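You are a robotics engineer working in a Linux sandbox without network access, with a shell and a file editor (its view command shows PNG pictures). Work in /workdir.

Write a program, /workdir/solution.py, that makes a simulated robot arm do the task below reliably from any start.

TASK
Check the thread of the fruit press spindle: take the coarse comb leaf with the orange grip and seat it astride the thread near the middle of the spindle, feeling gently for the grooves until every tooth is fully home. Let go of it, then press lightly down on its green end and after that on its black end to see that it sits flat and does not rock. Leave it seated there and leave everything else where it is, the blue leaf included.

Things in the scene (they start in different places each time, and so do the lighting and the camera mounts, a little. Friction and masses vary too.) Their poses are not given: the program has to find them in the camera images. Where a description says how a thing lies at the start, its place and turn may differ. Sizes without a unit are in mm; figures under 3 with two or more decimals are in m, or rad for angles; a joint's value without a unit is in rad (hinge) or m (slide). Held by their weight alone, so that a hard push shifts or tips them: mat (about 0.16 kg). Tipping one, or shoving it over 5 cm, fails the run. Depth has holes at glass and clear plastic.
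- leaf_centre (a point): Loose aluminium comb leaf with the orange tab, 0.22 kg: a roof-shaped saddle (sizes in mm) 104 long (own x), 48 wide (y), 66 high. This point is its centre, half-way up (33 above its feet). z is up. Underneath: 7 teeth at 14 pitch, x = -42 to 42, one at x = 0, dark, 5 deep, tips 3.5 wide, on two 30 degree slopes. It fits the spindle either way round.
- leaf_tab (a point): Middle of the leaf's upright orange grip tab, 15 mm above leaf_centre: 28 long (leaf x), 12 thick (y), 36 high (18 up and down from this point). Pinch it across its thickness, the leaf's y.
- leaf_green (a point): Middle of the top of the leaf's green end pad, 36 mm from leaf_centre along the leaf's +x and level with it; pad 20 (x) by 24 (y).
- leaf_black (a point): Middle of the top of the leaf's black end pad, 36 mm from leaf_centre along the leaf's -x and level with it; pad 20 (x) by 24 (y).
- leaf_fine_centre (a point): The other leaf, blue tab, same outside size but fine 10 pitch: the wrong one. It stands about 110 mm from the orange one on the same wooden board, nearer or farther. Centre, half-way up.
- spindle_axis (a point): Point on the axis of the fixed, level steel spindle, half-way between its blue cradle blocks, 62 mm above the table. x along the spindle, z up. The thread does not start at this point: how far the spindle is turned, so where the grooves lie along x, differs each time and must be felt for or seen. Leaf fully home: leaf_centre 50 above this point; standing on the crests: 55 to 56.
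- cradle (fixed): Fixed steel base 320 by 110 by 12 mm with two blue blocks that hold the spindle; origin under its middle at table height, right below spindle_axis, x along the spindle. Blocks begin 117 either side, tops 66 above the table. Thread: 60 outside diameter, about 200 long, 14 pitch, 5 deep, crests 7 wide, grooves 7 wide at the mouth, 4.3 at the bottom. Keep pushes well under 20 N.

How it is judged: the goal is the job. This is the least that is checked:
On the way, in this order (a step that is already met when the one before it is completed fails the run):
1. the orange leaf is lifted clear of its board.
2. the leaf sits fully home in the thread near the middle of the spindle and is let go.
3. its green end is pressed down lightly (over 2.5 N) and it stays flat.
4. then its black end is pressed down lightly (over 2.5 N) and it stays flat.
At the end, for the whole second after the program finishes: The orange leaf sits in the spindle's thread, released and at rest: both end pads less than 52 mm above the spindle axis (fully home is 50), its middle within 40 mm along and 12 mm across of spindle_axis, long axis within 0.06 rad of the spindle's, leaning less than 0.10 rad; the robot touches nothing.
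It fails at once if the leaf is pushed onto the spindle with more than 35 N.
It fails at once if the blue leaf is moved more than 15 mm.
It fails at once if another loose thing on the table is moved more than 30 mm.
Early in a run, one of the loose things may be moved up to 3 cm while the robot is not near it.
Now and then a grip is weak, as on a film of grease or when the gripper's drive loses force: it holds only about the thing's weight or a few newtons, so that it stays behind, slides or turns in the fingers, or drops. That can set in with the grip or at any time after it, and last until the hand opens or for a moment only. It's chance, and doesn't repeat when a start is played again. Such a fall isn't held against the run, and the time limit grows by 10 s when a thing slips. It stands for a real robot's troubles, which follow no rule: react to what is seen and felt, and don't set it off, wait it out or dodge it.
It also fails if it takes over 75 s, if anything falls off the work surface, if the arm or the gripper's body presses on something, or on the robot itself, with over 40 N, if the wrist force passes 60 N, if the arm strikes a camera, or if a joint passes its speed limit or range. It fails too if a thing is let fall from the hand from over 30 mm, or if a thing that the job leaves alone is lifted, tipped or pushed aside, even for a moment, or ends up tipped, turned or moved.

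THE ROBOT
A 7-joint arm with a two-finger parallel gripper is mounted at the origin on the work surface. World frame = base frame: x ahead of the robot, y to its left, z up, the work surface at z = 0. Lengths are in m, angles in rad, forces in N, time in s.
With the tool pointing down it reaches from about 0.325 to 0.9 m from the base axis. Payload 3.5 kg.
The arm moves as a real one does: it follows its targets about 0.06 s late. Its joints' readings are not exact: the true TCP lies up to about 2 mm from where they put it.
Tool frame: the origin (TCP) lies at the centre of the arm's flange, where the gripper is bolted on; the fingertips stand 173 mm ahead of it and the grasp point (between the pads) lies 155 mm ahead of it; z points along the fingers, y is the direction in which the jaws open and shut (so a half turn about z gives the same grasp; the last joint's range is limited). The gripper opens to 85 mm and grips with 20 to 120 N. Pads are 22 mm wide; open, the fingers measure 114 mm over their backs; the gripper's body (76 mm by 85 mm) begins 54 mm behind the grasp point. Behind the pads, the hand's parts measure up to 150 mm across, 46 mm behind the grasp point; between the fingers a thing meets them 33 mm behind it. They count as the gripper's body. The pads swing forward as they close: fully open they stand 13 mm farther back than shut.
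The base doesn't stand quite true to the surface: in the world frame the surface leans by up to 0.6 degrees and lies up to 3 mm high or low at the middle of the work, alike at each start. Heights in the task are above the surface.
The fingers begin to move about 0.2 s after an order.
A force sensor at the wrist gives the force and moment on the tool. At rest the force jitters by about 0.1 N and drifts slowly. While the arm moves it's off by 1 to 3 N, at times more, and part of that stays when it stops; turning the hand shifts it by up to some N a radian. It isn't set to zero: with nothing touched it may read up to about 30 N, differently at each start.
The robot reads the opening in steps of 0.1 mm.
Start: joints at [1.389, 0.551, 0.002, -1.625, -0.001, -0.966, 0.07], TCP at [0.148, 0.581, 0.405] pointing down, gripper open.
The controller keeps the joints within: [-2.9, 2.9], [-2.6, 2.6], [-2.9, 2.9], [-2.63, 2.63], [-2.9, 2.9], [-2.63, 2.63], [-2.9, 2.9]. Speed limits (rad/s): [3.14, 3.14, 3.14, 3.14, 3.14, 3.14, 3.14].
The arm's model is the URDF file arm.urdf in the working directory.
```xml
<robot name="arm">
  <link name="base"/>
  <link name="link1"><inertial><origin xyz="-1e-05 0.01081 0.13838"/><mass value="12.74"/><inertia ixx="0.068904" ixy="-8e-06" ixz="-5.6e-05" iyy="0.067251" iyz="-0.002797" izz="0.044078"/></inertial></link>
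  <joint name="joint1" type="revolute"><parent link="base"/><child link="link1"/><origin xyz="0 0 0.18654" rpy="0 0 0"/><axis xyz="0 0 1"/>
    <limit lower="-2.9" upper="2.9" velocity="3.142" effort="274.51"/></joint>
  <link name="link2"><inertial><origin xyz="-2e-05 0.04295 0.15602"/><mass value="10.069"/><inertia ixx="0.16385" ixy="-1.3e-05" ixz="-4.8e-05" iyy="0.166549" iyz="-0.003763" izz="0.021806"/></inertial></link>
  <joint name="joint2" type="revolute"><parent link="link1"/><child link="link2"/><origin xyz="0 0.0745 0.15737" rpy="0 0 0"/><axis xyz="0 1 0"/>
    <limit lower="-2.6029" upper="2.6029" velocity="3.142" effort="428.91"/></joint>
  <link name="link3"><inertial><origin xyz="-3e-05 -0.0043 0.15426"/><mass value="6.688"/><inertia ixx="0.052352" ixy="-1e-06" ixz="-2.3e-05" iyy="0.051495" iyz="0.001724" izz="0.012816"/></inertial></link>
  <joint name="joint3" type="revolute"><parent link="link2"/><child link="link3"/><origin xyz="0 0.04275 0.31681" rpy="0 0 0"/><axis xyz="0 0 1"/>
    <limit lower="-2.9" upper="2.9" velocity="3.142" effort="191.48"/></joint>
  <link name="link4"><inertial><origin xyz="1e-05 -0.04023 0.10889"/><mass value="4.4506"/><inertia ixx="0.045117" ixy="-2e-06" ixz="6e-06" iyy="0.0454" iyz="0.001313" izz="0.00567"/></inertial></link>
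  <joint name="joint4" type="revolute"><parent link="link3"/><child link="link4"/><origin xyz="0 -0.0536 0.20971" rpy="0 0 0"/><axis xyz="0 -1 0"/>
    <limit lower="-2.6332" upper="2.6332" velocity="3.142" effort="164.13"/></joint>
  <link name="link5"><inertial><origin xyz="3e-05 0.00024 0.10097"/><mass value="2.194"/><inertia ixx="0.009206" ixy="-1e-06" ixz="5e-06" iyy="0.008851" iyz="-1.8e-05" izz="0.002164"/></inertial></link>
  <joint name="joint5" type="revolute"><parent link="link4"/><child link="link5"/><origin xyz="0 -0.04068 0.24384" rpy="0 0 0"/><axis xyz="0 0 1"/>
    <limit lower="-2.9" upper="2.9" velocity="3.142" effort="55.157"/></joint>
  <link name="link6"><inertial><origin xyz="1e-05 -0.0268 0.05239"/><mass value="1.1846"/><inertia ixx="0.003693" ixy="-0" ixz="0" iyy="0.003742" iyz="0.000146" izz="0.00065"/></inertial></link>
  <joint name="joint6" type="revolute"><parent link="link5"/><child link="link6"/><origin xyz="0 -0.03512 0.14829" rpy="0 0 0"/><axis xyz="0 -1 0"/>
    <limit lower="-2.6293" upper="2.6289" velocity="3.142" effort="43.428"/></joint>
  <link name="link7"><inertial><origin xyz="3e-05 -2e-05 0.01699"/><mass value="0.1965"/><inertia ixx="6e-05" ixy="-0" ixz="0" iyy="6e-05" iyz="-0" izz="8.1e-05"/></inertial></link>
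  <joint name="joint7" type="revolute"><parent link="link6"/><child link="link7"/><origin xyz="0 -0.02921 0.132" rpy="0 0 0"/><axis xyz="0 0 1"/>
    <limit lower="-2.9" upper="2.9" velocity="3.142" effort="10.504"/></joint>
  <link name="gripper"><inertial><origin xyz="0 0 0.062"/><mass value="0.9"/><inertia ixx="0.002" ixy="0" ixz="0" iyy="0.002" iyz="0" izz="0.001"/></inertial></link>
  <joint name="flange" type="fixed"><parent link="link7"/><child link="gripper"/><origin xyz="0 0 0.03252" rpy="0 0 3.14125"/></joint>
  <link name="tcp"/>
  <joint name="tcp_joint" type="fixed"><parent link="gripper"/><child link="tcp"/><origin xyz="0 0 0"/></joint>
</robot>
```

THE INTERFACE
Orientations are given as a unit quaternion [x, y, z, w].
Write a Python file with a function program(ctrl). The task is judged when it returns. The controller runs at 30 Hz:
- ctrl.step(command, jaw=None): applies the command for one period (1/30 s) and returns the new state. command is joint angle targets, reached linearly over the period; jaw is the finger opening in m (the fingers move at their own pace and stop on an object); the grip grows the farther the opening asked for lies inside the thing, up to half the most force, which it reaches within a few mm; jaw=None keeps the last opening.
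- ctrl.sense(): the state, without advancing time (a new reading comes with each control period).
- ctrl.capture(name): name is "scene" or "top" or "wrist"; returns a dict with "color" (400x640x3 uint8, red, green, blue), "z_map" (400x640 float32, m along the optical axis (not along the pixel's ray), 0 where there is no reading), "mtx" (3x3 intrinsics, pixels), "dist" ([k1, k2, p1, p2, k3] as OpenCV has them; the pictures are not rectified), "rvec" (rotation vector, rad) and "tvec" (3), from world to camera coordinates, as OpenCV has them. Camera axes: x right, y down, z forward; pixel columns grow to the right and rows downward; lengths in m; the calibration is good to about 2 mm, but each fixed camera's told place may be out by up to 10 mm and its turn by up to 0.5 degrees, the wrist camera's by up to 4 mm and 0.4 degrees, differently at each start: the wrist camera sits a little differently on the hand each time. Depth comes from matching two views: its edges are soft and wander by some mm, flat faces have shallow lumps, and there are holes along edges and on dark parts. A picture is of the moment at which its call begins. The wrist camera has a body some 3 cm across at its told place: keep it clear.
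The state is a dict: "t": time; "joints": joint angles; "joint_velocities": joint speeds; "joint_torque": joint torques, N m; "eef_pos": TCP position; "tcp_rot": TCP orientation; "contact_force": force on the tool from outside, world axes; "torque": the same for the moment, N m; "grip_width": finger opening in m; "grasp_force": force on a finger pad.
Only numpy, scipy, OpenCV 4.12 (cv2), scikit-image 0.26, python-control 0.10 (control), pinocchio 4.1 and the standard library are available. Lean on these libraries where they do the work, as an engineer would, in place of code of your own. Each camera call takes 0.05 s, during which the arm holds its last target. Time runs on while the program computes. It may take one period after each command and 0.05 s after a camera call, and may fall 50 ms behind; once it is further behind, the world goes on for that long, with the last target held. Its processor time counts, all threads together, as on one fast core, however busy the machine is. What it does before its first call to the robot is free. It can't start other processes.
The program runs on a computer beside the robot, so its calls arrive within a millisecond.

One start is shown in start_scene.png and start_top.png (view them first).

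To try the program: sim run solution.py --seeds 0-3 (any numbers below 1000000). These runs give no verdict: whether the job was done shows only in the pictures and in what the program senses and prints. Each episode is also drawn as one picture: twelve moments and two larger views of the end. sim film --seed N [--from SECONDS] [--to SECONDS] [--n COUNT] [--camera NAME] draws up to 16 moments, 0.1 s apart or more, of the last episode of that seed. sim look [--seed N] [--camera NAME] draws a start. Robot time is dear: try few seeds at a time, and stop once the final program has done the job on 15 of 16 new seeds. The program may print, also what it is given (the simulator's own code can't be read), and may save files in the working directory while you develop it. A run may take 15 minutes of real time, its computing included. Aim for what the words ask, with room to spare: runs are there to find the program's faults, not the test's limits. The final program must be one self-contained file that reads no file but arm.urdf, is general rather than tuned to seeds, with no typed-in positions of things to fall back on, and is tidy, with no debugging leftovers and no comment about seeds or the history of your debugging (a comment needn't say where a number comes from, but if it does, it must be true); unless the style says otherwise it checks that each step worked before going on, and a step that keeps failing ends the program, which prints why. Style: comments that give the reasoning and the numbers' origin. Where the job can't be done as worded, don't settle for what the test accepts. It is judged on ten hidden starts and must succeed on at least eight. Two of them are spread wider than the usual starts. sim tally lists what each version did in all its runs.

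View /workdir/start_scene.png

View /workdir/start_top.png

```bash
cd /workdir; ls -la; sim --help; nproc; python3 -V
```

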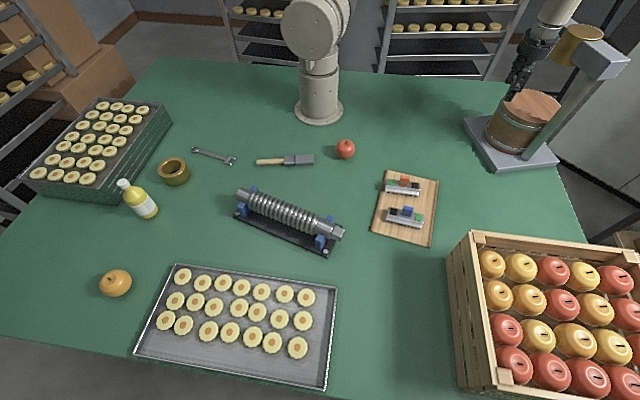

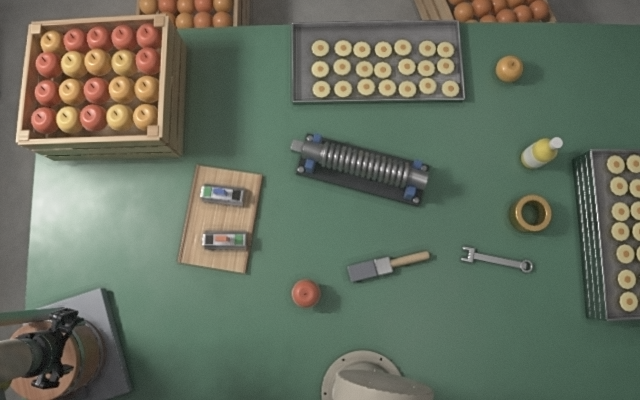

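```text
total 784
drwxr-xr-x  3 agent agent   4096 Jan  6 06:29 .
drwxr-xr-x 23 root  root    4096 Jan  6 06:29 ..
-rw-r--r--  1 agent agent   3485 Jan  1  1970 arm.urdf
drwxr-xr-x  2 agent agent   4096 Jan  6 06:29 pics
-rw-r--r--  1 agent agent 436540 Jan  1  1970 start_scene.png
-rw-r--r--  1 agent agent 345953 Jan  1  1970 start_top.png
usage: sim [-h] {run,look,film,tally} ...

positional arguments:
  {run,look,film,tally}

options:
  -h, --help            show this help message and exit
4
Python 3.13.15
```

```bash
cd /workdir; for c in run look film tally; do sim $c --help; done; ls pics; sim look --seed 1 --camera wrist; sim look --seed 1; sim look --seed 2;  sim look --seed 3; ls pics
```

```text
usage: sim run [-h] [--seeds SEEDS] [--film] program

positional arguments:
  program

options:
  -h, --help     show this help message and exit
  --seeds SEEDS
  --film
usage: sim look [-h] [--seed SEED] [--camera CAMERA]

options:
  -h, --help       show this help message and exit
  --seed SEED
  --camera CAMERA
usage: sim film [-h] [--seed SEED] [--from START] [--to STOP] [--n N]
                [--camera CAMERA]

options:
  -h, --help       show this help message and exit
  --seed SEED
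  --from START
  --to STOP
  --n N
  --camera CAMERA
usage: sim tally [-h] [program]

positional arguments:
  program

options:
  -h, --help  show this help message and exit
picture: /workdir/pics/look_1.png
picture: /workdir/pics/look_2.png
picture: /workdir/pics/look_3.png
picture: /workdir/pics/look_4.png
look_1.png
look_2.png
look_3.png
look_4.png
```

View /workdir/pics/look_1.png

View /workdir/pics/look_2.png

View /workdir/pics/look_3.png

View /workdir/pics/look_4.png

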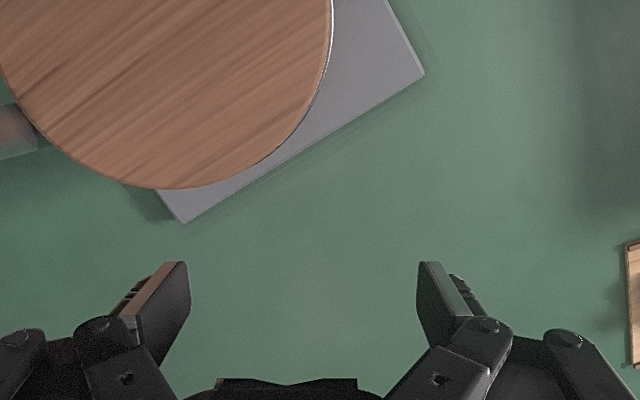

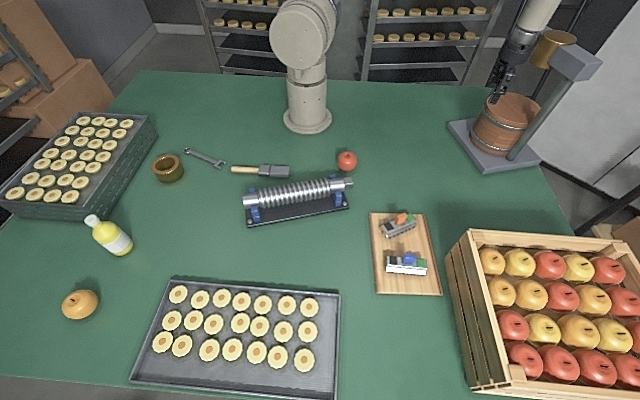

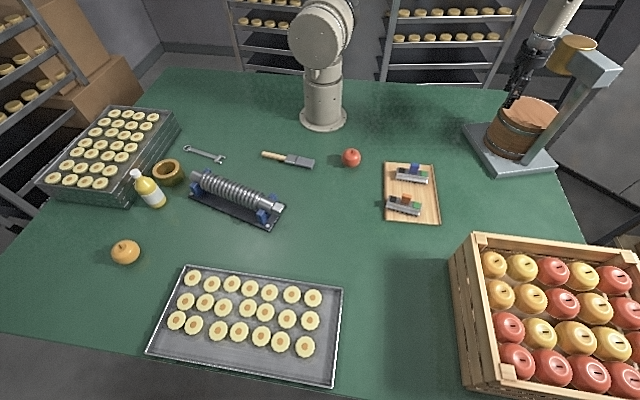

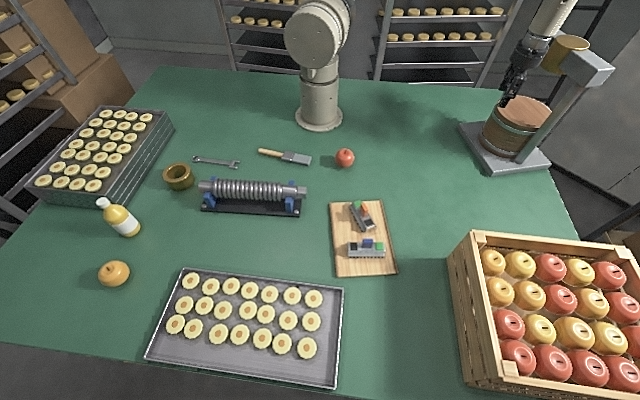

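```bash
cd /workdir; mkdir -p dev; cat > dev/grab.py <<'E'
import numpy as np, pickle, os
def program(ctrl):
    s=ctrl.sense(); print(s)
    d={n:ctrl.capture(n) for n in("scene","top","wrist")}
    d['s']=s
    i=0
    while os.path.exists(f'dev/g{i}.pkl'): i+=1
    pickle.dump(d,open(f'dev/g{i}.pkl','wb'))
    print(i)
E
time sim run dev/grab.py --seeds 0-3; ls dev pics
```

```text
seed 0: ran (1.45 s)
  peaks (forces smoothed over 0.04 s; joint_speed as a share of its limit): {'wrist_N': 0.25, 'joint_speed': 0.0}
  printed:
    {'t': 0.0, 'joints': array([ 1.38888174e+00,  5.60255583e-01,  3.26500422e-03, -1.62456610e+00,
            8.41799689e-05, -9.65497005e-01,  7.03037499e-02]), 'joint_velocities': array([-0.00364958, -0.00093818, -0.00230353,  0.00050228, -0.00100261,
            0.00159561,  0.00022026]), 'joint_torque': array([-3.55711630e-01, -6.66097013e+01, -5.82956958e+00,  1.88926195e+01,
           -1.23584263e+00, -7.06459772e-02,  1.94372294e-02]), 'eef_pos': array([0.14755127, 0.58220667, 0.39921281]), 'tcp_rot': array([ 0.78947807,  0.6137626 , -0.00385005,  0.0022397 ]), 'contact_force': array([  7.78734395,  15.08799125, -25.28008509]), 'torque': array([ 0.39279948, -0.48175991, -0.16911576]), 'grasp_force': 0.0, 'grip_width': 0.085422}
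    3
seed 1: ran (1.45 s)
  peaks (forces smoothed over 0.04 s; joint_speed as a share of its limit): {'wrist_N': 0.25, 'joint_speed': 0.0}
  printed:
    {'t': 0.0, 'joints': array([ 1.38888385e+00,  5.60257513e-01,  3.26206631e-03, -1.62456820e+00,
            8.47750705e-05, -9.65491433e-01,  7.02995860e-02]), 'joint_velocities': array([-0.00350668, -0.00057526, -0.00043914,  0.00134767, -0.00087995,
            0.00085385,  0.00050022]), 'joint_torque': array([-3.52883249e-01, -6.65886555e+01, -5.81945207e+00,  1.89176722e+01,
           -1.21709526e+00, -6.25629003e-02,  1.91077081e-02]), 'eef_pos': array([0.1475513 , 0.58220654, 0.39921119]), 'tcp_rot': array([ 0.78947702,  0.61376396, -0.00384913,  0.00223957]), 'contact_force': array([  2.28020259, -14.29775336,  -6.51648959]), 'torque': array([-0.16299961,  0.03311985, -0.15192805]), 'grasp_force': 0.0, 'grip_width': 0.085422}
    2
seed 2: ran (1.45 s)
  peaks (forces smoothed over 0.04 s; joint_speed as a share of its limit): {'wrist_N': 0.25, 'joint_speed': 0.0}
  printed:
    {'t': 0.0, 'joints': array([ 1.38888669e+00,  5.60257585e-01,  3.26342122e-03, -1.62456630e+00,
            8.24830900e-05, -9.65489743e-01,  7.03009899e-02]), 'joint_velocities': array([-0.00206321, -0.00018537, -0.0009086 , -0.00021013, -0.00100058,
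            0.00035524,  0.00019815]), 'joint_torque': array([-3.56091305e-01, -6.66079732e+01, -5.85090675e+00,  1.88923900e+01,
           -1.23007690e+00, -6.92176261e-02, -3.32717367e-03]), 'eef_pos': array([0.14754955, 0.58220829, 0.39921175]), 'tcp_rot': array([ 0.78947584,  0.6137655 , -0.00384742,  0.00223884]), 'contact_force': array([ -0.58116033,  -5.51909792, -21.67178048]), 'torque': array([ 0.15876995,  0.3140403 , -0.08600578]), 'grasp_force': 0.0, 'grip_width': 0.085422}
    1
seed 3: ran (1.45 s)
  peaks (forces smoothed over 0.04 s; joint_speed as a share of its limit): {'wrist_N': 0.25, 'joint_speed': 0.0}
  printed:
    {'t': 0.0, 'joints': array([ 1.38888464e+00,  5.60257206e-01,  3.26131712e-03, -1.62456654e+00,
            8.76103928e-05, -9.65492543e-01,  7.03016542e-02]), 'joint_velocities': array([-2.57329860e-03,  7.49231420e-06, -1.68707034e-03,  1.73945338e-05,
           -1.47401871e-03, -4.82488206e-04,  7.07187545e-05]), 'joint_torque': array([-3.34724292e-01, -6.65989859e+01, -5.83991894e+00,  1.88731698e+01,
           -1.23062405e+00, -5.70020926e-02,  2.35000649e-02]), 'eef_pos': array([0.14755086, 0.5822069 , 0.39921181]), 'tcp_rot': array([ 0.78947811,  0.61376256, -0.00384945,  0.00223857]), 'contact_force': array([ 7.09544818, -0.07135193,  0.57898466]), 'torque': array([ 0.00017372, -0.09755349, -0.05893679]), 'grasp_force': 0.0, 'grip_width': 0.085422}
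    0
4 run
dev:
g0.pkl
g1.pkl
g2.pkl
g3.pkl
grab.py

pics:
look_1.png
look_2.png
look_3.png
look_4.png

real	0m5.249s
user	0m0.021s
sys	0m0.008s
```

```bash
cd /workdir; cat > dev/v.py <<'E'
import pickle,numpy as np,cv2
from scipy.spatial.transform import Rotation as R
np.set_printoptions(precision=4,suppress=True,linewidth=150)
for i in range(4):
    d=pickle.load(open(f'dev/g{i}.pkl','rb'))
    s=d['s']
    for n in('scene','top','wrist'):
        c=d[n];Rc=cv2.Rodrigues(np.array(c['rvec']))[0];p=-Rc.T@np.ravel(c['tvec'])
        print(n,p,Rc[2],np.array(c['mtx'])[[0,1,0,1],[0,1,2,2]],np.ravel(c['dist']))
        if n=='wrist':
            Rt=R.from_quat(s['tcp_rot']).as_matrix();print(Rt.T@(p-s['eef_pos']));print(Rt.T@Rc.T)
d=pickle.load(open('dev/g3.pkl','rb'))
def cloud(c):
    u,v=np.meshgrid(np.arange(640.),np.arange(400.))
    n=cv2.undistortPoints(np.stack([u,v],-1).reshape(-1,1,2),np.array(c['mtx']),np.array(c['dist'])).reshape(400,640,2)
    z=c['z_map'];P=np.dstack([n*z[...,None],z]);Rc=cv2.Rodrigues(np.array(c['rvec']))[0]
    return (P-np.ravel(c['tvec']))@Rc
rows=[]
for n in('scene','top','wrist'):
    P=cloud(d[n]);h=cv2.applyColorMap(np.clip((P[...,2]+.02)/.16*255,0,255).astype('u1'),cv2.COLORMAP_TURBO);h[d[n]['z_map']==0]=0
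    rows.append(np.hstack([d[n]['color'][...,::-1],h]))
cv2.imwrite('dev/o.png',np.vstack(rows))
P=np.vstack([cloud(d[n])[d[n]['z_map']>0] for n in('scene','top')])
m=(P[:,2]>.15)&(P[:,1]>.4)&(P[:,0]>-.3)&(P[:,0]<.5)&(P[:,1]<1)
im=np.zeros((600,1600,3),'u1')
for p in P[m]:
    im[int(599-min(p[2],.59)*1000),int((p[0]+.3)*1000)]=255
    im[int((p[1]-.4)*1000),800+int((p[0]+.3)*1000)]=cv2.applyColorMap(np.array([[min(255,p[2]*500)]],'u1'),cv2.COLORMAP_TURBO)[0,0]
cv2.imwrite('dev/o2.png',im)
E
python3 dev/v.py
```

View /workdir/dev/o.png

View /workdir/dev/o2.png

```text
scene [0.982  0.1338 0.7623] [-0.5874 -0.0825 -0.8051] [286.2489 286.2489 317.9832 197.8595] [0.0076 0.     0.     0.     0.    ]
top [0.2728 0.0681 1.2202] [ 0.146   0.0114 -0.9892] [484.6061 484.6061 324.1585 204.9978] [-0.0902  0.      0.      0.      0.    ]
wrist [0.1705 0.6485 0.3675] [-0.072  -0.2802 -0.9572] [387.2386 387.2386 326.3984 192.3931] [-0.0626  0.      0.      0.      0.    ]
[0.0701 0.006  0.0311]
[[ 0.0014 -0.9598 -0.2808]
 [ 1.      0.0013  0.0004]
 [-0.     -0.2808  0.9598]]
scene [0.9815 0.1484 0.7608] [-0.5883 -0.0971 -0.8028] [286.2489 286.2489 317.9832 197.8595] [0.0076 0.     0.     0.     0.    ]
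top [0.2603 0.0847 1.2203] [ 0.1777 -0.0203 -0.9839] [484.6061 484.6061 324.1585 204.9978] [-0.0902  0.      0.      0.      0.    ]
wrist [0.1705 0.6485 0.3675] [-0.072  -0.2802 -0.9572] [387.2386 387.2386 326.3984 192.3931] [-0.0626  0.      0.      0.      0.    ]
[0.0701 0.006  0.0311]
[[ 0.0014 -0.9598 -0.2808]
 [ 1.      0.0013  0.0004]
 [-0.     -0.2808  0.9598]]
scene [0.9679 0.1188 0.7368] [-0.6012 -0.0422 -0.798 ] [286.2489 286.2489 317.9832 197.8595] [0.0076 0.     0.     0.     0.    ]
top [0.2453 0.0697 1.2105] [ 0.1806  0.0067 -0.9835] [484.6061 484.6061 324.1585 204.9978] [-0.0902  0.      0.      0.      0.    ]
wrist [0.1705 0.6485 0.3675] [-0.072  -0.2802 -0.9572] [387.2386 387.2386 326.3984 192.3931] [-0.0626  0.      0.      0.      0.    ]
[0.0701 0.006  0.0311]
[[ 0.0014 -0.9598 -0.2808]
 [ 1.      0.0013  0.0004]
 [-0.     -0.2808  0.9598]]
scene [0.9636 0.1389 0.7791] [-0.5834 -0.074  -0.8088] [286.2489 286.2489 317.9832 197.8595] [0.0076 0.     0.     0.     0.    ]
top [0.2676 0.0576 1.1925] [ 0.172   0.0002 -0.9851] [484.6061 484.6061 324.1585 204.9978] [-0.0902  0.      0.      0.      0.    ]
wrist [0.1705 0.6485 0.3675] [-0.072  -0.2802 -0.9572] [387.2386 387.2386 326.3984 192.3931] [-0.0626  0.      0.      0.      0.    ]
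[0.0701 0.006  0.0311]
[[ 0.0014 -0.9598 -0.2808]
 [ 1.      0.0013  0.0004]
 [-0.     -0.2808  0.9598]]
```

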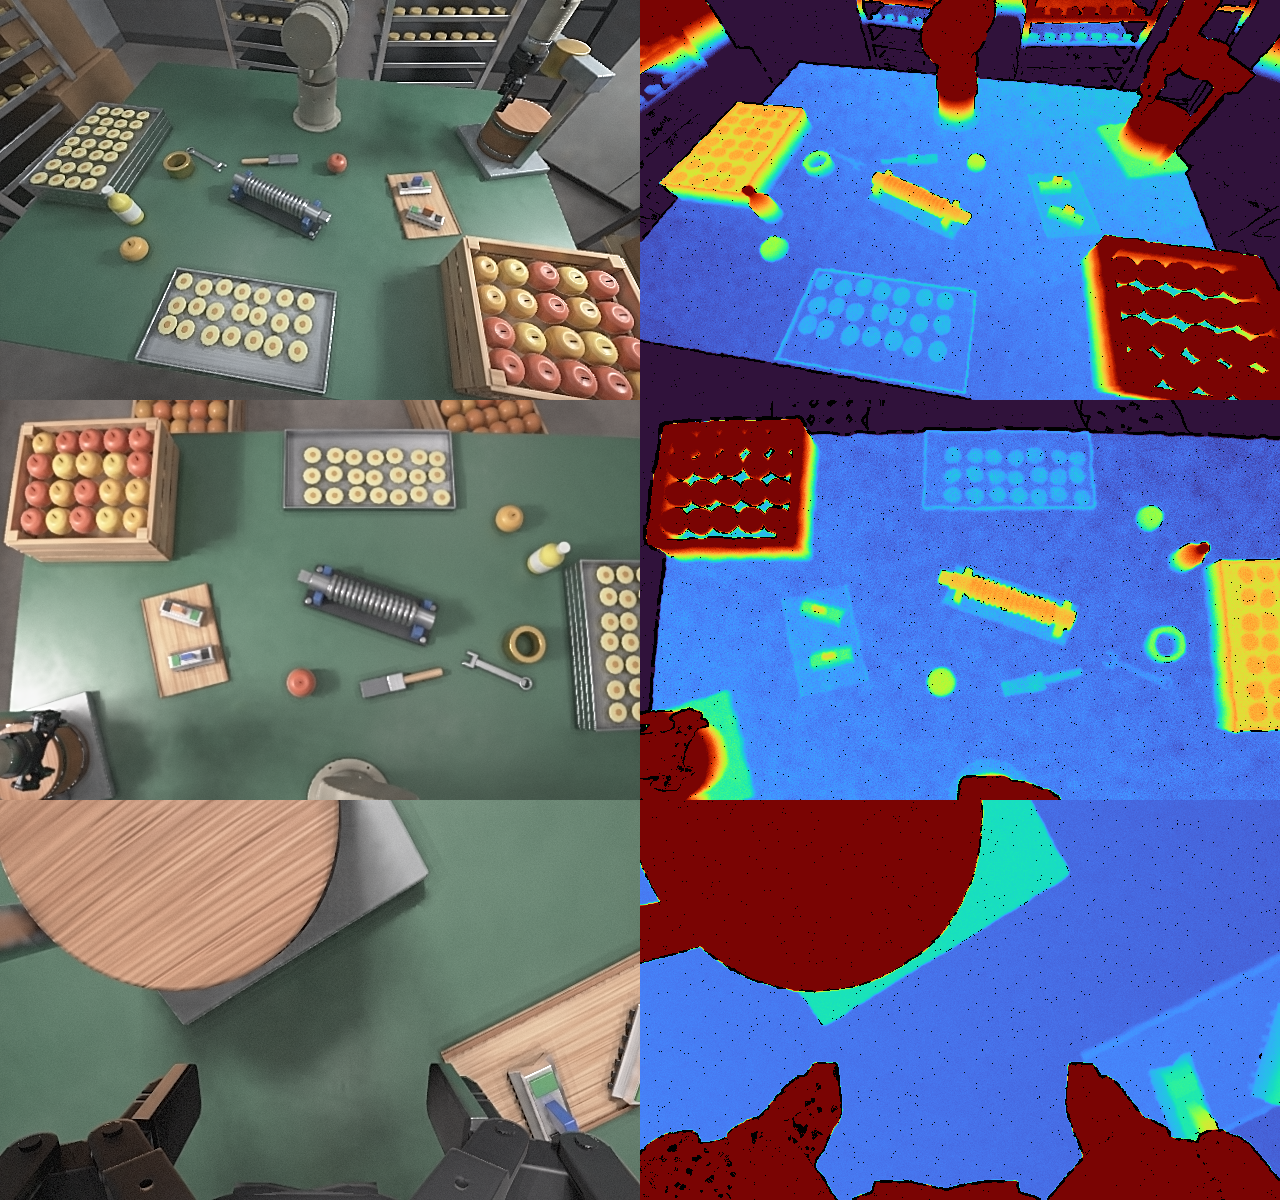

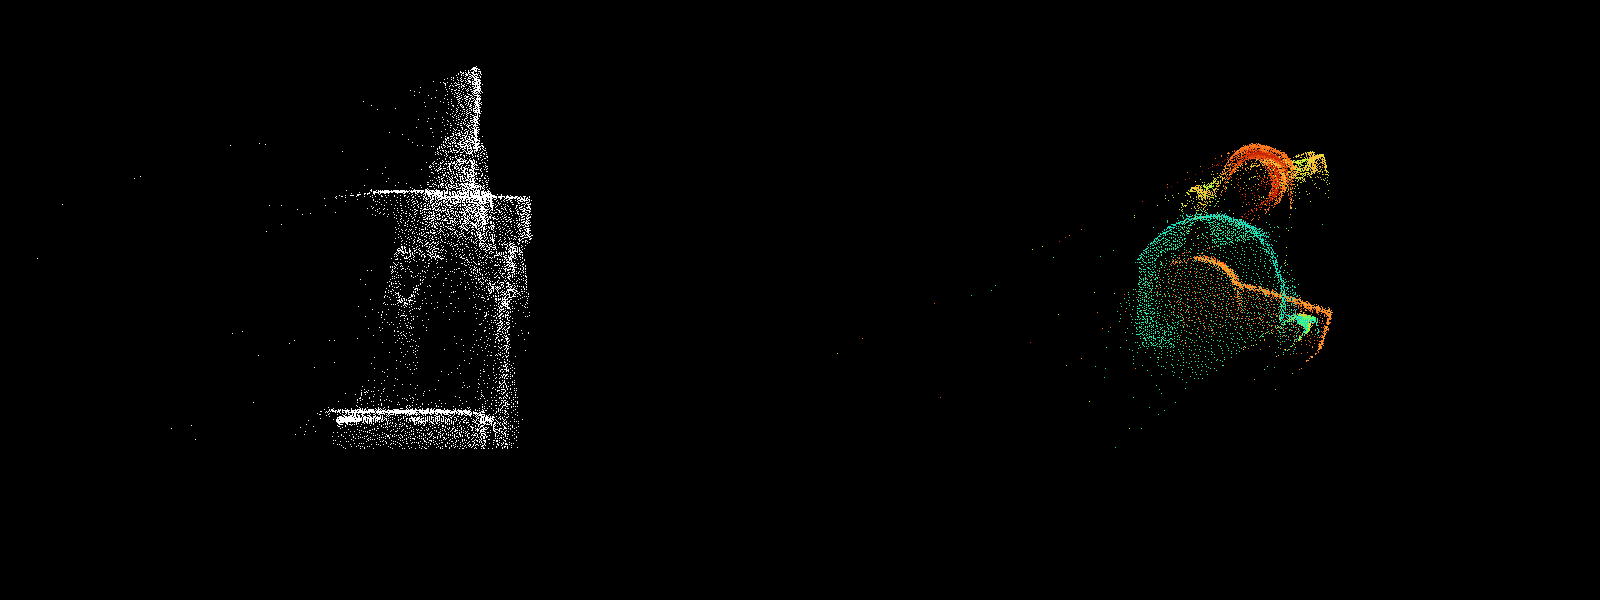

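```bash
cd /workdir; cat > dev/base.py <<'E'
import numpy as np, cv2, pinocchio as pin
from scipy import ndimage as ndi
from scipy.spatial.transform import Rotation
DT=1/30
class View:
    rays={}
    def __init__(s,c,name):
        s.rgb=c['color'];s.K=np.array(c['mtx']);s.dist=np.array(c['dist']);s.z=c['z_map']
        s.R=cv2.Rodrigues(np.array(c['rvec'],float))[0];s.t=np.ravel(c['tvec']);s.o=-s.R.T@s.t
        if name not in s.rays:
            u,v=np.meshgrid(np.arange(640.),np.arange(400.))
            n=cv2.undistortPoints(np.stack([u,v],-1).reshape(-1,1,2),s.K,s.dist).reshape(400,640,2)
            s.rays[name]=np.dstack([n,np.ones((400,640))])
        s.ray=s.rays[name]@s.R
        s.P=s.ray*s.z[...,None]+s.o
        s.hsv=cv2.cvtColor(s.rgb,cv2.COLOR_RGB2HSV)
E
cat > dev/t.py <<'E'
import pickle,sys; sys.path.insert(0,'dev')
from base import *
np.set_printoptions(precision=4,suppress=True,linewidth=150)
rows=[]
for i in range(4):
    d=pickle.load(open(f'dev/g{i}.pkl','rb'))
    v=View(d['top'],'top')
    h,s,val=[v.hsv[...,k].astype(int) for k in range(3)]
    for nm,m in(('or',(h>3)&(h<18)&(s>90)&(val>90)),('bl',(h>100)&(h<125)&(s>90)&(val>50))):
        m&=(v.z>0)&(v.P[...,2]>.035)&(v.P[...,2]<.11)&(abs(v.P[...,1])<.5)&(v.P[...,0]>.25)&(v.P[...,0]<.75)
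        L,n=ndi.label(m)
        for k in range(1,n+1):
            if (L==k).sum()>5: print(i,nm,(L==k).sum(),np.median(v.P[L==k],0),np.median(v.hsv[L==k],0))
    rows.append(cv2.resize(v.rgb[120:320,120:480,::-1],None,fx=2.5,fy=2.5,interpolation=cv2.INTER_CUBIC))
cv2.imwrite('dev/o.png',np.vstack([np.hstack(rows[:2]),np.hstack(rows[2:])]))
E
python3 dev/t.py
```

View /workdir/dev/o.png

```text
0 or 81 [0.697  0.4396 0.0882] [16. 94. 97.]
0 or 94 [ 0.7435 -0.4493  0.0553] [ 17.  129.  191.5]
0 or 13 [0.7081 0.4938 0.0911] [ 15. 135. 132.]
0 or 184 [0.6209 0.4379 0.0858] [ 16.  96. 108.]
0 or 47 [0.4883 0.1933 0.0702] [  9. 106. 205.]
0 or 350 [0.2676 0.1178 0.0618] [  6. 131. 187.]
0 bl 21 [0.5973 0.2081 0.0734] [114. 100. 142.]
0 bl 33 [ 0.503  -0.2829  0.0667] [111.  99. 126.]
0 bl 23 [ 0.4892 -0.0349  0.0684] [111. 100. 138.]
0 bl 24 [ 0.4382 -0.2894  0.0703] [111.   97.5 124.5]
0 bl 41 [ 0.4331 -0.2824  0.0548] [110. 104.  94.]
0 bl 27 [ 0.4235 -0.0383  0.0694] [111.  98. 137.]
1 or 24 [0.741  0.4443 0.1003] [ 16.  93. 103.]
1 or 13 [0.7047 0.4453 0.0998] [ 15.  91. 104.]
1 or 362 [ 0.714  -0.4483  0.0584] [ 17. 126. 190.]
1 or 10 [0.6008 0.4473 0.0974] [ 16.   97.5 103.5]
1 or 9 [0.5921 0.4645 0.1008] [ 17.  92. 123.]
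1 or 7 [0.5945 0.4534 0.0937] [ 17.  95. 107.]
1 or 31 [0.4356 0.3235 0.078 ] [ 10. 103. 212.]
1 or 29 [ 0.449  -0.4797  0.0517] [ 17. 109. 162.]
1 or 18 [ 0.3848 -0.4912  0.0534] [ 17.  106.  161.5]
1 or 411 [0.2687 0.1392 0.0629] [  6. 134. 191.]
1 bl 17 [ 0.5562 -0.1029  0.0668] [111.  95. 117.]
1 bl 35 [ 0.4891 -0.0834  0.0709] [111.  96. 122.]
1 bl 39 [ 0.4849 -0.3416  0.0693] [111.  97. 105.]
1 bl 74 [ 0.4206 -0.3215  0.0591] [111.  99. 112.]
1 bl 22 [0.3045 0.3515 0.0771] [114.   98.5 157.5]
2 or 270 [0.6113 0.458  0.0708] [ 16. 104. 126.]
2 or 73 [0.4889 0.3358 0.0646] [ 10. 114. 190.]
2 or 6 [ 0.373  -0.4216  0.0415] [ 17.  105.5 144.5]
2 or 49 [ 0.3053 -0.4368  0.0407] [ 17. 106. 153.]
2 or 299 [0.2632 0.1761 0.054 ] [  6. 131. 192.]
2 bl 23 [0.6114 0.3443 0.0658] [113.  96. 133.]
2 bl 29 [ 0.5003 -0.0831  0.0552] [110.  97. 143.]
2 bl 33 [ 0.4397 -0.1025  0.0559] [110.  96. 105.]
2 bl 14 [0.4222 0.1531 0.0621] [110.   94.  152.5]
2 bl 12 [0.3606 0.1344 0.0624] [110.  93. 127.]
3 or 10 [0.7267 0.4443 0.0538] [ 15.   94.5 102. ]
3 or 226 [ 0.6862 -0.4163  0.0558] [ 17.  128.  206.5]
3 or 7 [0.6983 0.4445 0.0516] [ 15.  92. 103.]
3 or 98 [0.6012 0.4459 0.0559] [ 15.  96. 103.]
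3 or 7 [0.5948 0.4775 0.0665] [ 14.  92. 166.]
3 or 27 [0.4564 0.4043 0.0774] [ 12.  96. 229.]
3 or 564 [0.2849 0.1131 0.0614] [  6. 132. 202.]
3 bl 40 [0.5473 0.049  0.0662] [110.   98.5 146. ]
3 bl 58 [0.4835 0.0722 0.0666] [111.   97.5 158.5]
3 bl 29 [ 0.4638 -0.183   0.0662] [110.  98. 119.]
3 bl 61 [ 0.4    -0.1592  0.0671] [111.  97. 151.]
3 bl 11 [0.3458 0.3786 0.0779] [114.  93. 191.]
```

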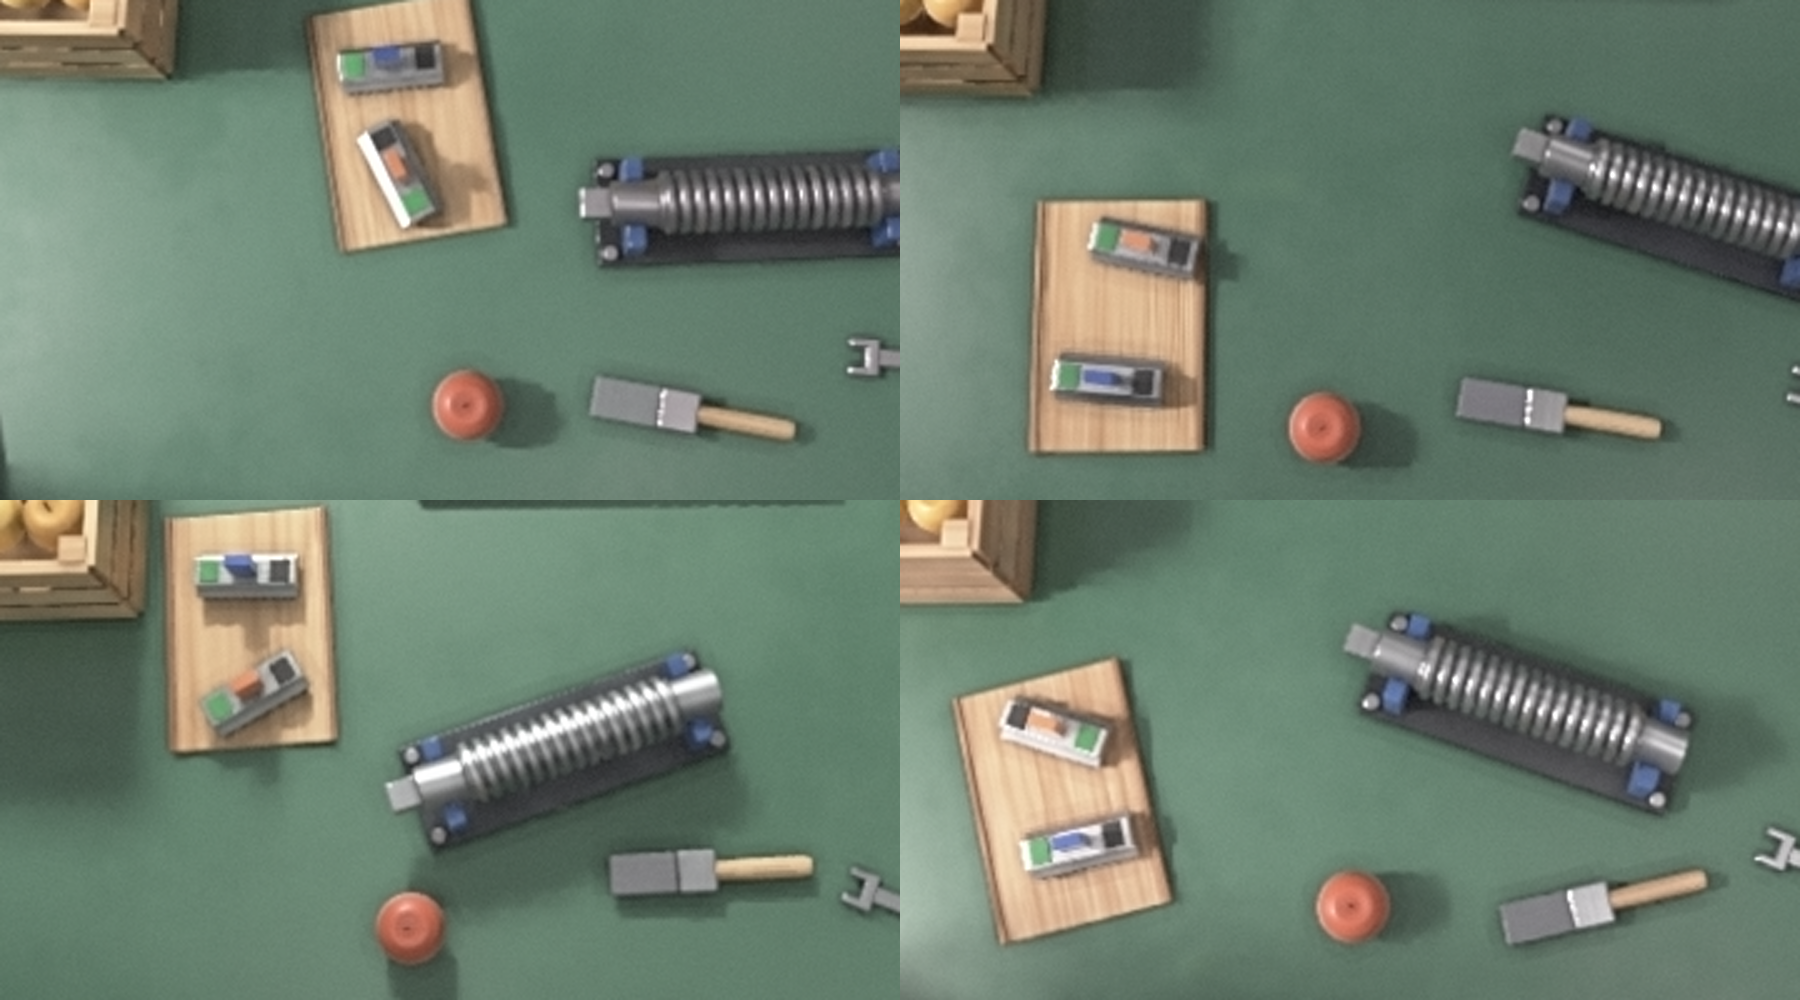

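```bash
cd /workdir; cat > dev/wrap.py <<'E'

# ---- development recorder ----
import pickle as _pk, os as _os, traceback as _tb, time as _tm
_program=program
class _Rec:
    def __init__(s,c): s.c=c; s.log=[]; s.caps=[]
    def sense(s): return s.c.sense()
    def step(s,q,jaw=None):
        st=s.c.step(q,jaw=jaw); s.log.append((np.array(q),jaw,st)); return st
    def capture(s,n):
        st=s.c.sense(); c=s.c.capture(n); s.caps.append((n,st,c)); return c
def program(ctrl):
    r=_Rec(ctrl); f=ctrl.sense()['contact_force']
    np.set_printoptions(precision=4,suppress=True,linewidth=170)
    try: _program(r)
    except Exception: print(_tb.format_exc())
    finally:
        i=0
        while True:
            try: fh=open(f'dev/r{i}.pkl','xb'); break
            except FileExistsError: i+=1
        _pk.dump(dict(log=r.log,caps=r.caps),fh); fh.close(); print('record',i)
E
cat > dev/e1.py <<'E'
def blobs(v,m,k=5):
    L,n=ndi.label(m)
    return [np.median(v.P[L==i+1],0) for i in np.flatnonzero(np.bincount(L.ravel())[1:]>k)]
class Arm:
    def __init__(s,c):
        s.c=c;s.m=pin.buildModelFromUrdf('arm.urdf');s.d=s.m.createData();s.f=s.m.getFrameId('tcp')
        s.s=c.sense();s.q=np.array([1.389, 0.551, 0.002, -1.625, -0.001, -0.966, 0.07])
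        pin.framesForwardKinematics(s.m,s.d,s.q);T=s.d.oMf[s.f];s.p=T.translation.copy();s.yaw=np.arctan2(T.rotation[1,0],T.rotation[0,0])
    def ik(s,p,yaw):
        R=Rotation.from_euler('xz',[np.pi,yaw]).as_matrix();q=s.q.copy()
        for _ in range(3):
            J=pin.computeFrameJacobian(s.m,s.d,q,s.f,pin.LOCAL_WORLD_ALIGNED);pin.framesForwardKinematics(s.m,s.d,q);T=s.d.oMf[s.f]
            e=np.r_[p-T.translation,pin.log3(R@T.rotation.T)];i=[0,1,3,4,5,6]
            q[i]+=np.linalg.solve(J[:,i],e)
        return q
    def go(s,p,yaw,T,jaw=None):
        p=np.array(p);p0,y0=s.p,s.yaw;n=int(T*30)
        for k in range(1,n+1):
            u=k/n;u=u**3*(10-15*u+6*u*u);s.p=p0+(p-p0)*u;s.yaw=y0+(yaw-y0)*u;s.q=s.ik(s.p,s.yaw);s.s=s.c.step(s.q,jaw)
    def wait(s,T,jaw=None):s.go(s.p,s.yaw,T,jaw)
def program(c):
    v=View(c.capture('top'),'top');h,s,val=[v.hsv[...,k].astype(int) for k in range(3)]
    ok=(v.z>0)&(v.P[...,2]>.025)&(v.P[...,2]<.11)&(abs(v.P[...,1])<.5)&(v.P[...,0]>.25)&(v.P[...,0]<.75)
    O=blobs(v,ok&(h>3)&(h<18)&(s>80)&(val>90));G=blobs(v,ok&(h>50)&(h<80)&(s>90)&(val>90));B=blobs(v,ok&(h>100)&(h<125)&(s>85))
    _,o,g=min(((abs(np.linalg.norm((o-g)[:2])-.036),o,g) for o in O for g in G),key=lambda x:x[0])
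    B=np.array([b for b in B if np.linalg.norm(b-o)>.16 or b[1]<o[1]-.12]);sc=B.mean(0);ax=np.linalg.svd(B[:,:2]-sc[:2])[2][0]
    ax*=np.sign(ax[1]);sy=np.arctan2(ax[1],ax[0]);ly=np.arctan2(*(g-o)[1::-1]);ly=(ly+.6)%np.pi-.6
    print(o,g,sc,sy,ly)
    a=Arm(c);a.wait(.5)
    a.go([.16,.5,.41],a.yaw,.8)
    a.go([o[0],o[1],.36],ly,1.5);a.wait(.6);c.capture('wrist')
    a.go([o[0],o[1],.29],ly,.8);a.wait(.6);c.capture('wrist');a.wait(.6,.04);c.capture('wrist')
    a.go([o[0],o[1],.36],ly,.8,.085)
    a.go([sc[0],sc[1],.40],sy,1.5);a.wait(.6);c.capture('wrist')
    a.go([sc[0],sc[1],.33],sy,.8);a.wait(.6);c.capture('wrist');a.wait(1,0.);c.capture('wrist')
    a.go([sc[0],sc[1],.32],sy,2);a.wait(.5);a.go([sc[0],sc[1]+.01,.32],sy,2);a.wait(.5);a.go([sc[0],sc[1],.33],sy,2);a.wait(.5)
    a.go([sc[0],sc[1],.33],sy-np.pi,2.5,.085);a.wait(.6);c.capture('wrist')
E
cat dev/base.py dev/e1.py dev/wrap.py > dev/run.py; sim run dev/run.py --seeds 0-1
```

```text
seed 0: ran (1.35 s)
  peaks (forces smoothed over 0.04 s; joint_speed as a share of its limit): {'wrist_N': 0.25, 'joint_speed': 0.0}
  printed:
    Traceback (most recent call last):
      File "/workdir/dev/run.py", line 68, in program
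        try: _program(r)
             ~~~~~~~~^^^
      File "/workdir/dev/run.py", line 41, in program
        _,o,g=min(((abs(np.linalg.norm((o-g)[:2])-.036),o,g) for o in O for g in G),key=lambda x:x[0])
              ~~~^^^^^^^^^^^^^^^^^^^^^^^^^^^^^^^^^^^^^^^^^^^^^^^^^^^^^^^^^^^^^^^^^^^^^^^^^^^^^^^^^^^^^
    ValueError: min() iterable argument is empty
    
    record 1
seed 1: ran (1.35 s)
  peaks (forces smoothed over 0.04 s; joint_speed as a share of its limit): {'wrist_N': 0.25, 'joint_speed': 0.0}
  printed:
    Traceback (most recent call last):
      File "/workdir/dev/run.py", line 68, in program
        try: _program(r)
             ~~~~~~~~^^^
      File "/workdir/dev/run.py", line 41, in program
        _,o,g=min(((abs(np.linalg.norm((o-g)[:2])-.036),o,g) for o in O for g in G),key=lambda x:x[0])
              ~~~^^^^^^^^^^^^^^^^^^^^^^^^^^^^^^^^^^^^^^^^^^^^^^^^^^^^^^^^^^^^^^^^^^^^^^^^^^^^^^^^^^^^^
    ValueError: min() iterable argument is empty
    
    record 0
2 run
```

```bash
cd /workdir; cat > dev/t.py <<'E'
import pickle,sys; sys.path.insert(0,'dev')
from base import *
np.set_printoptions(precision=4,suppress=True,linewidth=150)
for i in range(4):
  d=pickle.load(open(f'dev/g{i}.pkl','rb'))
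  for cam in('top','scene'):
    v=View(d[cam],cam)
    h,s,val=[v.hsv[...,k].astype(int) for k in range(3)]
    for nm,m in(('gr',(h>45)&(h<85)&(s>60)),):
        m&=(v.z>0)&(v.P[...,2]>.03)&(v.P[...,2]<.11)&(abs(v.P[...,1])<.5)&(v.P[...,0]>.25)&(v.P[...,0]<.75)
        L,n=ndi.label(m)
        for k in range(1,n+1):
            if (L==k).sum()>5: print(i,cam,nm,(L==k).sum(),np.median(v.P[L==k],0),np.median(v.hsv[L==k],0))
    print('table',np.median(v.hsv[(abs(v.P[...,2])<.01)&(v.z>0)],0))
E
python3 dev/t.py
```

```text
0 top gr 55 [0.5954 0.244  0.041 ] [ 64.  78. 165.]
0 top gr 51 [0.4565 0.1764 0.0423] [ 64.  81. 158.]
table [ 72.  55. 119.]
0 scene gr 35 [0.4542 0.1826 0.0345] [ 64.  73. 169.]
0 scene gr 51 [0.5944 0.2515 0.0345] [ 65.  84. 174.]
table [ 74.  69. 121.]
1 top gr 42 [0.443  0.3572 0.049 ] [ 64.   74.5 150. ]
1 top gr 36 [0.3073 0.388  0.0461] [ 65.   70.5 149. ]
table [ 72.  54. 108.]
1 scene gr 19 [0.2987 0.3918 0.0389] [ 64.  68. 148.]
1 scene gr 28 [0.432  0.3639 0.0375] [ 62.   73.5 160. ]
table [ 74.  63. 121.]
2 top gr 33 [0.6148 0.3818 0.0373] [ 63.  69. 164.]
2 top gr 44 [0.4745 0.3685 0.0373] [ 63.  73. 162.]
table [ 70.  55. 124.]
2 scene gr 34 [0.4828 0.3564 0.0328] [ 61.   73.5 152.5]
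2 scene gr 50 [0.6259 0.3681 0.0325] [ 66.  83. 155.]
table [ 74.  68. 124.]
3 top gr 36 [0.4468 0.3717 0.0449] [ 63.   70.5 168. ]
3 top gr 35 [0.3386 0.4126 0.0441] [ 63.  69. 183.]
table [ 70.  51. 119.]
3 scene gr 18 [0.3271 0.4121 0.0512] [ 65.  67. 155.]
3 scene gr 25 [0.4346 0.371  0.0495] [ 64.  69. 161.]
table [ 75.  63. 107.]
```

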